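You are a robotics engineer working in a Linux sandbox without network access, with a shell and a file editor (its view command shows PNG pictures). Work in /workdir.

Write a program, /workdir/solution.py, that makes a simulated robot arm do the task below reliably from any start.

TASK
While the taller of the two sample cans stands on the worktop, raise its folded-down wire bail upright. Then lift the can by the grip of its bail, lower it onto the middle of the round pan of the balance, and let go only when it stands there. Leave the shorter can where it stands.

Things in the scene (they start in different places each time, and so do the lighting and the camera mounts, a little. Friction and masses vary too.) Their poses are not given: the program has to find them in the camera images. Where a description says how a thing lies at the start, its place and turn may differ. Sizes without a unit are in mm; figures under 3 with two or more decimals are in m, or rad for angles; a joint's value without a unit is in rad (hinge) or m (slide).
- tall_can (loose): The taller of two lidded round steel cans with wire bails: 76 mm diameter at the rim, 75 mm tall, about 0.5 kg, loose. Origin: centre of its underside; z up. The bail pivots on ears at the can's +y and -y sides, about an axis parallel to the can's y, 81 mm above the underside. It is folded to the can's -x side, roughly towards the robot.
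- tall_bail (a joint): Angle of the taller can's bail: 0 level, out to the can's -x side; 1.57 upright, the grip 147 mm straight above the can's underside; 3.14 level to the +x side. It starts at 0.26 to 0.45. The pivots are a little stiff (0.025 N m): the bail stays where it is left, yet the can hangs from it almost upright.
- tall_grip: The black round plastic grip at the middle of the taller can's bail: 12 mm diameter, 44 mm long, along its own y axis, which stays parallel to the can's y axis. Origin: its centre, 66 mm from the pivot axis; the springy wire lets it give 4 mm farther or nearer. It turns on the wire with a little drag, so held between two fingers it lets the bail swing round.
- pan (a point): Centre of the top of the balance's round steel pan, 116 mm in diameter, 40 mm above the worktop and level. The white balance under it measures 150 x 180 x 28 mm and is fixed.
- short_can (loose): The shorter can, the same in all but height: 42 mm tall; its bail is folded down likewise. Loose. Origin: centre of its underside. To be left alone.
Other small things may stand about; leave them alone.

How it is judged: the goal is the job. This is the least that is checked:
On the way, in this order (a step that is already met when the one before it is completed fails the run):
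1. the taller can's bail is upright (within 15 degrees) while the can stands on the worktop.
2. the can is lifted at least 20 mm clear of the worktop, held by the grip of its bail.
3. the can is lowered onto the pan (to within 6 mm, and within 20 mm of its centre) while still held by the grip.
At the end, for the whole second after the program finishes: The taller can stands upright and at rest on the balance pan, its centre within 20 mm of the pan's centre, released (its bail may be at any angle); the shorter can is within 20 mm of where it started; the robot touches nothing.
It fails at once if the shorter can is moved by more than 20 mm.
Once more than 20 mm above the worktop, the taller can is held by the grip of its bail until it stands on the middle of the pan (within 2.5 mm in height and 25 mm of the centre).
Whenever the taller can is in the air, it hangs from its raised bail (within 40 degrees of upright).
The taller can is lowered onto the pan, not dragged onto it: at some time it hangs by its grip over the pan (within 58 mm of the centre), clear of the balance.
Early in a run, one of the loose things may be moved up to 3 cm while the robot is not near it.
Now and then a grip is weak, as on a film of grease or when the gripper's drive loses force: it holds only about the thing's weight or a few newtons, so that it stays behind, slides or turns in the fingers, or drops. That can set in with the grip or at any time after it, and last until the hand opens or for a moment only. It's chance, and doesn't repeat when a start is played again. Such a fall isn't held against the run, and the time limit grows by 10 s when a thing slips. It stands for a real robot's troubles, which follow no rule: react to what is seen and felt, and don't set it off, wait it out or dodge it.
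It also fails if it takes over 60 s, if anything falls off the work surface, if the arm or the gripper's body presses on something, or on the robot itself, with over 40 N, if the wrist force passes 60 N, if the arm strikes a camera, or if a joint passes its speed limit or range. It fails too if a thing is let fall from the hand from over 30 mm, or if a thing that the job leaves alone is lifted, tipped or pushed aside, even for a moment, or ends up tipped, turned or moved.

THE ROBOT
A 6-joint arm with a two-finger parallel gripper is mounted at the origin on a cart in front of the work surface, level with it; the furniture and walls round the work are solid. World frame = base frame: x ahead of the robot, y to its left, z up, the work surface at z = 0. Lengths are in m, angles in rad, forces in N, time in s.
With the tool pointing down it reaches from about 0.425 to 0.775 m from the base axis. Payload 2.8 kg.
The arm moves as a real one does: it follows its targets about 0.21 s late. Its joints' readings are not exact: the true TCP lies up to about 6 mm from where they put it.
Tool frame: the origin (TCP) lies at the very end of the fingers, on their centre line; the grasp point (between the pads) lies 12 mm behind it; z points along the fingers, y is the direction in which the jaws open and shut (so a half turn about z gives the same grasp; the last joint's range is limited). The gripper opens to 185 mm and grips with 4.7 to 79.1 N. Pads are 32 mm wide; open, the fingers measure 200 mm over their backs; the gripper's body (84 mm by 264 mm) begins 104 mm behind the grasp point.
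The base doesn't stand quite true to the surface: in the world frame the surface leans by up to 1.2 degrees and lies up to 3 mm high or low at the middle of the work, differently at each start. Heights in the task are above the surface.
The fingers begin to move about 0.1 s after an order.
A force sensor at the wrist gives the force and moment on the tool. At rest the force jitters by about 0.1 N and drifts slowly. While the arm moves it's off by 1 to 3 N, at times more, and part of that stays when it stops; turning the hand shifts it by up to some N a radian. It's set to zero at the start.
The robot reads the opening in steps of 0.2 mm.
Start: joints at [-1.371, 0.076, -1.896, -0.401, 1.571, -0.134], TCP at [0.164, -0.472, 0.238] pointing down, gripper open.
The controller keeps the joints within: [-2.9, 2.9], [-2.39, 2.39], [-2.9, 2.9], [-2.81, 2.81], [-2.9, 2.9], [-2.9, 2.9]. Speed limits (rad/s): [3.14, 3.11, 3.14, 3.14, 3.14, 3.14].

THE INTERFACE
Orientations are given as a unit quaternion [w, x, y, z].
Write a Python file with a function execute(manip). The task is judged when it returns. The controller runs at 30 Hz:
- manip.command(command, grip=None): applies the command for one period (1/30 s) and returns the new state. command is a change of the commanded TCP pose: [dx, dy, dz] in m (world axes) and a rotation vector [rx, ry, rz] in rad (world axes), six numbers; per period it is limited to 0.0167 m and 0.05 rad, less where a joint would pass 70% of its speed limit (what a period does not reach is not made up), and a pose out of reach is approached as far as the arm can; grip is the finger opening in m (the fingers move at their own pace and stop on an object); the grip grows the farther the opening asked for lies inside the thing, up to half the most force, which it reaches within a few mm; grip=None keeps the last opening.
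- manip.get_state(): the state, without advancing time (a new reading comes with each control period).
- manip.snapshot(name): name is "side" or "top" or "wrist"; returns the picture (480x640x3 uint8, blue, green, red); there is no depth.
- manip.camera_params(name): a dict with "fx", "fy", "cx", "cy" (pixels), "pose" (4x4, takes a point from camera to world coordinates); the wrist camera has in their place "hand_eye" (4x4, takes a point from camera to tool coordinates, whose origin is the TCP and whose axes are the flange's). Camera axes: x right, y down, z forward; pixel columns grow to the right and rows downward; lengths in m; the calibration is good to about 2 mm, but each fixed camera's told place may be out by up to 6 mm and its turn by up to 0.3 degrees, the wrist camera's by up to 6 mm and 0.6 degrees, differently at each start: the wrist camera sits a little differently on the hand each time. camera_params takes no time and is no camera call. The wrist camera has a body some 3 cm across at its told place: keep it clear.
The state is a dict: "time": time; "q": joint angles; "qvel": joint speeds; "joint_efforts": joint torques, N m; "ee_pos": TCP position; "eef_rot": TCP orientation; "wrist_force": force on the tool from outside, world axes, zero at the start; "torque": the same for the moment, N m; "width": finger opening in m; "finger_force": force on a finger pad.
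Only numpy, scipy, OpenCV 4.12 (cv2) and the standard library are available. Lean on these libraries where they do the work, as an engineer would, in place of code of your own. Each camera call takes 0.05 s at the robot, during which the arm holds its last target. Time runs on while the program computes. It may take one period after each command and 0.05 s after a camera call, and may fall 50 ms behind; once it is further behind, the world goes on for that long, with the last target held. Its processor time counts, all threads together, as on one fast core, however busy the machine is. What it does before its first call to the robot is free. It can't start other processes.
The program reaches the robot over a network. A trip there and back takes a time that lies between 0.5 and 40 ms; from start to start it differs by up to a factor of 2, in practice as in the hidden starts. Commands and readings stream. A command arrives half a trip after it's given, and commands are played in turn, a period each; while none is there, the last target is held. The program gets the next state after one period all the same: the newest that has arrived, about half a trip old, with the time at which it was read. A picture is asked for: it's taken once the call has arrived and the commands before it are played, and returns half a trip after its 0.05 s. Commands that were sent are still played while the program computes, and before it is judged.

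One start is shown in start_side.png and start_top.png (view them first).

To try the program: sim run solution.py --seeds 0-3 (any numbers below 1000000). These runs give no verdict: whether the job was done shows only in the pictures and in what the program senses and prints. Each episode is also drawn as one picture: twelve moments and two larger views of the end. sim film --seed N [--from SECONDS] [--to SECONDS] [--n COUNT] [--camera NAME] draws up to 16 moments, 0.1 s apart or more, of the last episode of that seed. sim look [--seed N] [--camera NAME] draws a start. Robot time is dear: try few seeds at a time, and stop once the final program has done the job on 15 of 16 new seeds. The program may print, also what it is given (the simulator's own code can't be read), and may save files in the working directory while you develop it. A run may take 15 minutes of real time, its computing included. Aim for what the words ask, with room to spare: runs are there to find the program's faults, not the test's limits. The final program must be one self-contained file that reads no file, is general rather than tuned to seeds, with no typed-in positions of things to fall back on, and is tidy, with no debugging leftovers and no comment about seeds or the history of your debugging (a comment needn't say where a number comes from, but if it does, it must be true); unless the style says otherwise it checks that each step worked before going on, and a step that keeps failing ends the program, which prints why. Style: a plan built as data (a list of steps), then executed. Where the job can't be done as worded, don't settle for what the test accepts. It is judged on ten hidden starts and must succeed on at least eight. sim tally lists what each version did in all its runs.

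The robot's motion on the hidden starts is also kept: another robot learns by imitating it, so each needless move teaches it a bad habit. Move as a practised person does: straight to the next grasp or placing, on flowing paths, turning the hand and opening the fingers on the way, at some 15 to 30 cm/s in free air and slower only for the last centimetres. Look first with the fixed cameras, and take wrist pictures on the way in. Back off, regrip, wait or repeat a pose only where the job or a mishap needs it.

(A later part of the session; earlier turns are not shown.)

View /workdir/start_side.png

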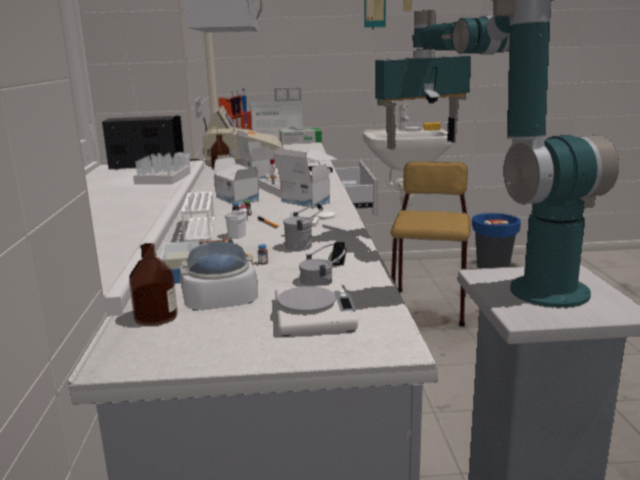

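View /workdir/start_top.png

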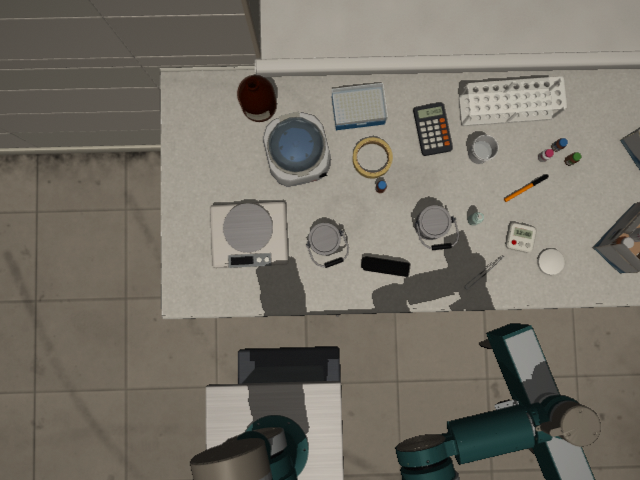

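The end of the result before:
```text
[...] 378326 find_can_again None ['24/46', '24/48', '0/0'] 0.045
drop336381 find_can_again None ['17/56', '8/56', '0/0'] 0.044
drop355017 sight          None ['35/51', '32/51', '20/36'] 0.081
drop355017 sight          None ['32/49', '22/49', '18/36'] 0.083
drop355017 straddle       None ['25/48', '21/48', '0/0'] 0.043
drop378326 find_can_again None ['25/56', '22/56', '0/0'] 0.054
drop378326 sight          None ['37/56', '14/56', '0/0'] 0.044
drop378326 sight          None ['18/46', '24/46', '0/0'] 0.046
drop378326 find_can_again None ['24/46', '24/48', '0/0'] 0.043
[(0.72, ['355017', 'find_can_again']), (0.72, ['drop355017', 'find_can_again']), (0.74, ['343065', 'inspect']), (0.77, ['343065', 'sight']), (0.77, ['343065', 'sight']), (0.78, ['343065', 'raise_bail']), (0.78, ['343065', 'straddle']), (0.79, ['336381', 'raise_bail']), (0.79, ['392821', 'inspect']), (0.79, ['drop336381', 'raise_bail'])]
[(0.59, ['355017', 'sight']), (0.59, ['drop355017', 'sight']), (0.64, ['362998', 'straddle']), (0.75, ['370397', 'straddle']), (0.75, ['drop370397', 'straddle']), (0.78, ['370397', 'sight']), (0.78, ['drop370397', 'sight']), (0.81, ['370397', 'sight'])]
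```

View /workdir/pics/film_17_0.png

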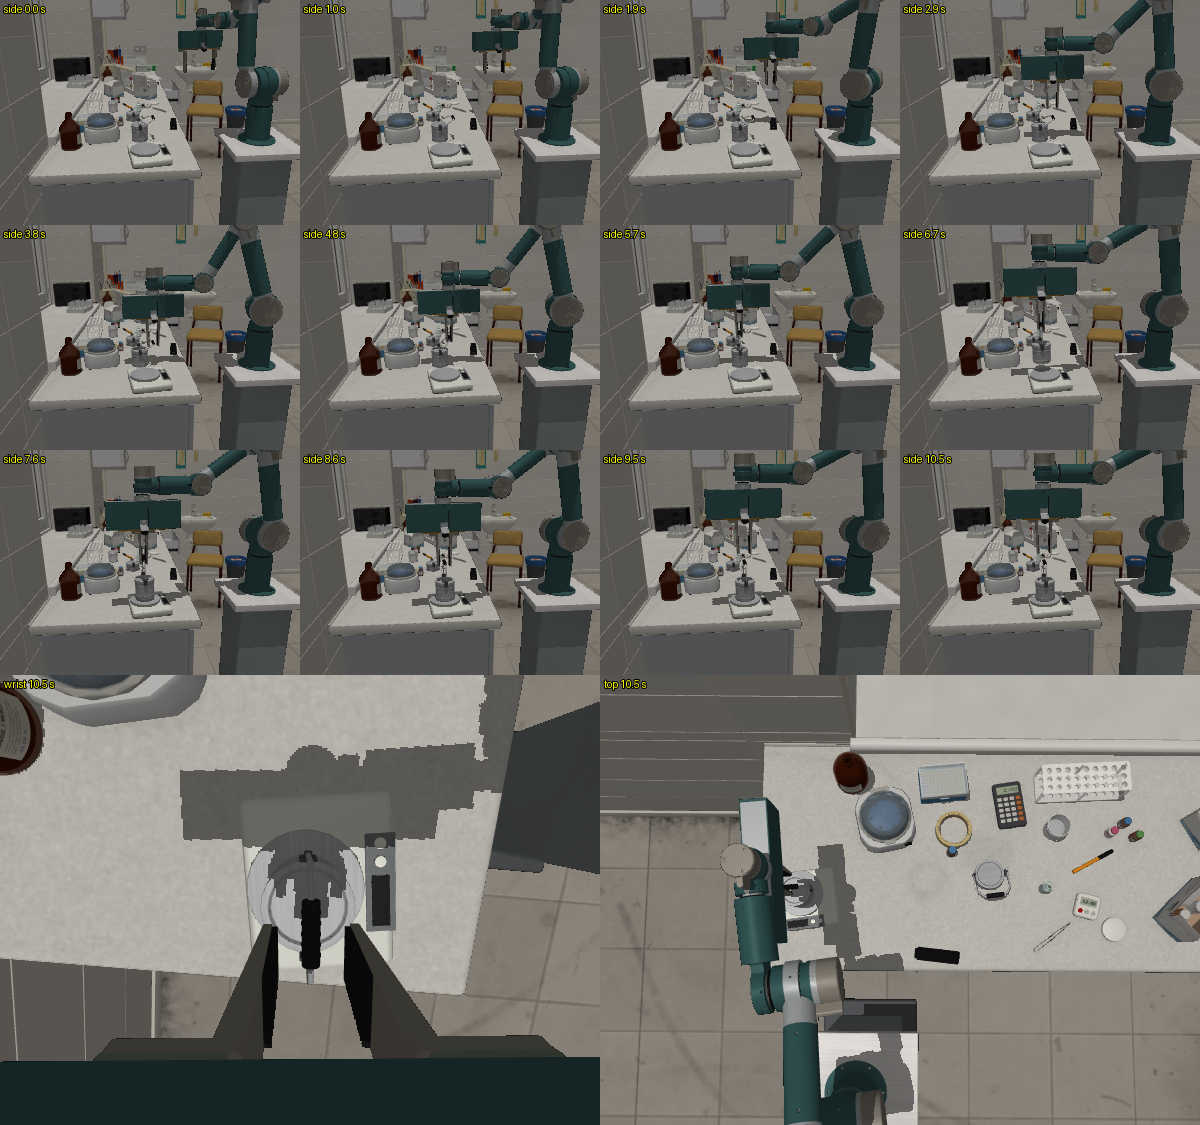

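```bash
cd /workdir; sed -i "s/^CASES=.*/CASES={336381:('d',0.215),355017:('d',0.055),388260:('d',-1)}/" drop.py; cat >> drop.py <<'E'
_ss=survey_scene
def survey_scene(top,side):
    t,s,p,b=_ss(top,side)
    if int(abs(top.eye[0]*1e6))==388260: t,s=replace(s,lid=top.at_height(s.lid,TALL)),replace(t,lid=top.at_height(t.lid,SHORT))
    return t,s,p,b
E
python3 mkdev.py drop.py; sim run dev.py --seeds 4,8,11 | cut -c1-215 | grep -v -e check_ -e approach -e close_in -e survey -e printed -e straddle\  -e grasp\ 
```

```text
seed 4: ran (12.02 s, 0.2 s of it while the program computed)
  peaks (forces smoothed over 0.04 s; joint_speed as a share of its limit): {'wrist_N': 6.67, 'joint_speed': 0.33}
     2.28 sight          lid [ 0.4892 -0.1531  0.0697] yaw -0.101 bail 0.668 lean [ 0.01 -0.01] pan [0.4545 0.015  0.04  ] tcp [ 0.4263 -0.1492  0.1832] F [-0.1  1.4  0.4] w 0.0360 ff 0
     2.81 sight          lid [ 0.4995 -0.1431  0.0363] yaw -0.046 bail 0.422 lean [0. 0.] pan [0.4545 0.015  0.0347] tcp [ 0.4382 -0.146   0.1348] F [-0.4  0.8 -0.1] w 0.0360 ff 0
    'check the aim' failed: the grip is not below the fingers
     3.00 nothing        lid [ 0.4995 -0.1431  0.0363] yaw -0.046 bail 0.422 lean [0. 0.] pan [0.4545 0.015  0.0347] tcp [ 0.4382 -0.146   0.1348] F [-0.4  0.8 -0.1] w 0.0360 ff 0
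     3.53 sight          lid [ 0.4993 -0.143   0.0364] yaw -0.047 bail 0.416 lean [-0.    0.01] pan [0.4545 0.015  0.0347] tcp [ 0.4383 -0.143   0.0847] F [-0.3  1.4 -0.7] w 0.0360 ff 0
     4.43 raise_bail     lid [ 0.4997 -0.143   0.0381] yaw -0.047 bail 1.568 lean [-0.    0.01] pan [0.4545 0.015  0.0347] tcp [ 0.4943 -0.1428  0.0936] F [-1.1  2.  -0.4] w 0.0113 ff 40
     5.56 carry          lid [ 0.4997 -0.143   0.0381] yaw -0.047 bail 1.568 lean [-0.    0.01] pan [0.4545 0.015  0.0347] tcp [ 0.4604 -0.0048  0.2053] F [-0.7  1.9 -4.5] w 0.0113 ff 40
     7.09 sight_pan      lid [ 0.4997 -0.143   0.0381] yaw -0.047 bail 1.568 lean [-0.    0.01] pan [0.4592 0.0123 0.0374] tcp [0.4573 0.0053 0.2038] F [-0.7  1.9 -5.1] w 0.0113 ff 40
     7.18 set_down       lid [0.4593 0.0122 0.095 ] yaw -0.047 bail 1.568 lean [-0.    0.01] pan [0.4592 0.0123 0.0374] tcp [0.4593 0.0122 0.152 ] F [-0.3  1.2 -5.2] w 0.0113 ff 40
    'check that it stands' failed: the can still hangs from the hand
     8.92 expect_pan_lower lid [0.4593 0.0122 0.095 ] yaw -0.047 bail 1.568 lean [-0.    0.01] pan [0.4592 0.0123 0.0124] tcp [0.4593 0.0122 0.152 ] F [-0.3  1.2 -5.2] w 0.0113 ff 40
     8.92 set_down       lid [0.4597 0.0119 0.0775] yaw -0.047 bail 1.568 lean [-0.    0.01] pan [0.4592 0.0123 0.0124] tcp [0.4597 0.0119 0.1345] F [ 0.3  1.7 -0.1] w 0.0113 ff 40
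     9.78 release        lid [0.4597 0.0119 0.0775] yaw -0.047 bail 1.568 lean [-0.    0.01] pan [0.4592 0.0123 0.0124] tcp [0.4598 0.0117 0.174 ] F [-0.6  0.9  0.4] w 0.0360 ff 0
    10.62 inspect        lid [0.4587 0.0122 0.0771] yaw -0.046 bail 1.568 lean [-0.  0.] pan [0.4592 0.0123 0.0124] tcp [0.46   0.0116 0.1809] F [-0.2  0.8  0.6] w 0.0360 ff 0
    Done: the taller can stands on the pan.
    rec 388260
seed 8: ran (14.3 s, 0.33 s of it while the program computed)
  peaks (forces smoothed over 0.04 s; joint_speed as a share of its limit): {'wrist_N': 6.66, 'joint_speed': 0.22}
     2.33 sight          lid [ 0.4817 -0.0929  0.0649] yaw 0.467 bail 0.266 lean [0.01 0.01] pan [0.4789 0.0995 0.04  ] tcp [ 0.4059 -0.1363  0.1785] F [1.6 0.8 0.7] w 0.0360 ff 0
     3.11 sight          lid [ 0.4812 -0.0937  0.0669] yaw 0.388 bail 0.285 lean [0. 0.] pan [0.4789 0.0995 0.0299] tcp [ 0.425  -0.1224  0.1054] F [ 0.4 -1.5 -0.5] w 0.0360 ff 0
     4.05 raise_bail     lid [ 0.4832 -0.0934  0.0676] yaw 0.387 bail 1.569 lean [-0.  0.] pan [0.4789 0.0995 0.0299] tcp [ 0.4763 -0.0968  0.1244] F [-0.3  0.7 -0.2] w 0.0113 ff 40
     5.25 carry          lid [ 0.4832 -0.0934  0.0676] yaw 0.387 bail 1.569 lean [-0.  0.] pan [0.4789 0.0995 0.0299] tcp [0.4786 0.0756 0.201 ] F [ 0.3  1.1 -4.8] w 0.0113 ff 40
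     6.72 sight_pan      lid [ 0.4832 -0.0934  0.0676] yaw 0.387 bail 1.569 lean [-0.  0.] pan [0.4813 0.1001 0.0353] tcp [0.4781 0.0873 0.1997] F [ 0.3  0.8 -4.8] w 0.0163 ff 0
     6.81 set_down       lid [0.4788 0.0961 0.1407] yaw 0.387 bail 1.569 lean [-0.  0.] pan [0.4813 0.1001 0.0353] tcp [0.4788 0.0961 0.1977] F [0.3 0.5 0.1] w 0.0180 ff 0
    'set down' failed: the grip slipped out of the fingers
     6.97 find_can_again lid [0.4588 0.1015 0.1083] yaw 0.375 bail 1.745 lean [ 0. -0.] pan [0.4813 0.1001 0.0353] tcp [0.4805 0.0992 0.2091] F [ 0.1  0.4 -0.1] w 0.0360 ff 0
     8.18 sight          lid [0.4585 0.1017 0.1073] yaw 0.373 bail 1.742 lean [0. 0.] pan [0.4813 0.1001 0.0353] tcp [0.4725 0.1037 0.2261] F [-0.2 -0.5  0.2] w 0.0360 ff 0
     8.74 sight          lid [0.4587 0.1015 0.1059] yaw 0.376 bail 1.742 lean [0. 0.] pan [0.4813 0.1001 0.0353] tcp [0.4696 0.105  0.1962] F [ 0.4  0.1 -0.8] w 0.0360 ff 0
     9.68 raise_bail     lid [0.4569 0.1019 0.108 ] yaw 0.378 bail 1.570 lean [-0.01  0.  ] pan [0.4813 0.1001 0.0353] tcp [0.4628 0.1042 0.1615] F [ 1.7 -0.2  0.1] w 0.0113 ff 40
    10.03 carry          lid [0.4569 0.1019 0.108 ] yaw 0.378 bail 1.570 lean [-0.01  0.  ] pan [0.4813 0.1001 0.0353] tcp [0.4702 0.1003 0.1965] F [-0.2  0.  -4.2] w 0.0113 ff 40
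    10.77 sight_pan      lid [0.4569 0.1019 0.108 ] yaw 0.378 bail 1.570 lean [-0.01  0.  ] pan [0.4812 0.099  0.036 ] tcp [0.4753 0.0999 0.1977] F [ 0.3  0.  -5. ] w 0.0113 ff 40
    10.86 set_down       lid [0.4817 0.0986 0.1082] yaw 0.378 bail 1.570 lean [-0.01  0.  ] pan [0.4812 0.099  0.036 ] tcp [0.4817 0.0986 0.1652] F [ 0.6  0.4 -0.5] w 0.0113 ff 40
    12.06 release        lid [0.4817 0.0986 0.1082] yaw 0.378 bail 1.570 lean [-0.01  0.  ] pan [0.4812 0.099  0.036 ] tcp [0.482  0.0987 0.2049] F [ 0.8 -0.2  0.8] w 0.0360 ff 0
    12.89 inspect        lid [0.4804 0.0987 0.1084] yaw 0.378 bail 1.570 lean [-0.  0.] pan [0.4812 0.099  0.036 ] tcp [0.4821 0.0987 0.2117] F [ 0.8 -0.2  0.4] w 0.0360 ff 0
    Done: the taller can stands on the pan.
    rec 355017
seed 11: ran (9.14 s, 0.47 s of it while the program computed)
  peaks (forces smoothed over 0.04 s; joint_speed as a share of its limit): {'wrist_N': 7.79, 'joint_speed': 0.47}
     1.93 sight          lid [ 0.4282 -0.2205  0.0607] yaw -0.352 bail 0.361 lean [-0. -0.] pan [0.4952 0.021  0.04  ] tcp [ 0.3577 -0.2148  0.186 ] F [-0.2  1.   0.1] w 0.0360 ff 0
     2.65 sight          lid [ 0.4272 -0.2223  0.0643] yaw -0.352 bail 0.355 lean [-0.  0.] pan [0.4952 0.021  0.0257] tcp [ 0.3699 -0.1998  0.1069] F [-0.9  0.4 -0.9] w 0.0360 ff 0
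     3.48 raise_bail     lid [ 0.4275 -0.2259  0.0671] yaw -0.352 bail 1.575 lean [0.   0.01] pan [0.4952 0.021  0.0257] tcp [ 0.4208 -0.222   0.1212] F [-1.5  2.1 -0.1] w 0.0113 ff 40
     4.63 carry          lid [ 0.4725 -0.0654  0.1734] yaw -0.352 bail 1.575 lean [0.   0.01] pan [0.4952 0.021  0.0257] tcp [ 0.4725 -0.0654  0.2344] F [-1.2  0.3  1.1] w 0.0017 ff 0
    'carry' failed: the grip slipped out of the fingers
     6.10 find_can_again lid [ 0.4725 -0.0654  0.1734] yaw -0.352 bail 1.575 lean [0.   0.01] pan [0.4952 0.021  0.0257] tcp [ 0.4738 -0.0632  0.2686] F [-1.4  0.1  0.3] w 0.0360 ff 0
    Giving up: the can is not standing anywhere near the hand
    rec 336381
seed 4 drawn, picture: /workdir/pics/film_36_4.png
seed 8 drawn, picture: /workdir/pics/film_36_8.png
seed 11 drawn, picture: /workdir/pics/film_36_11.png
3 run
```

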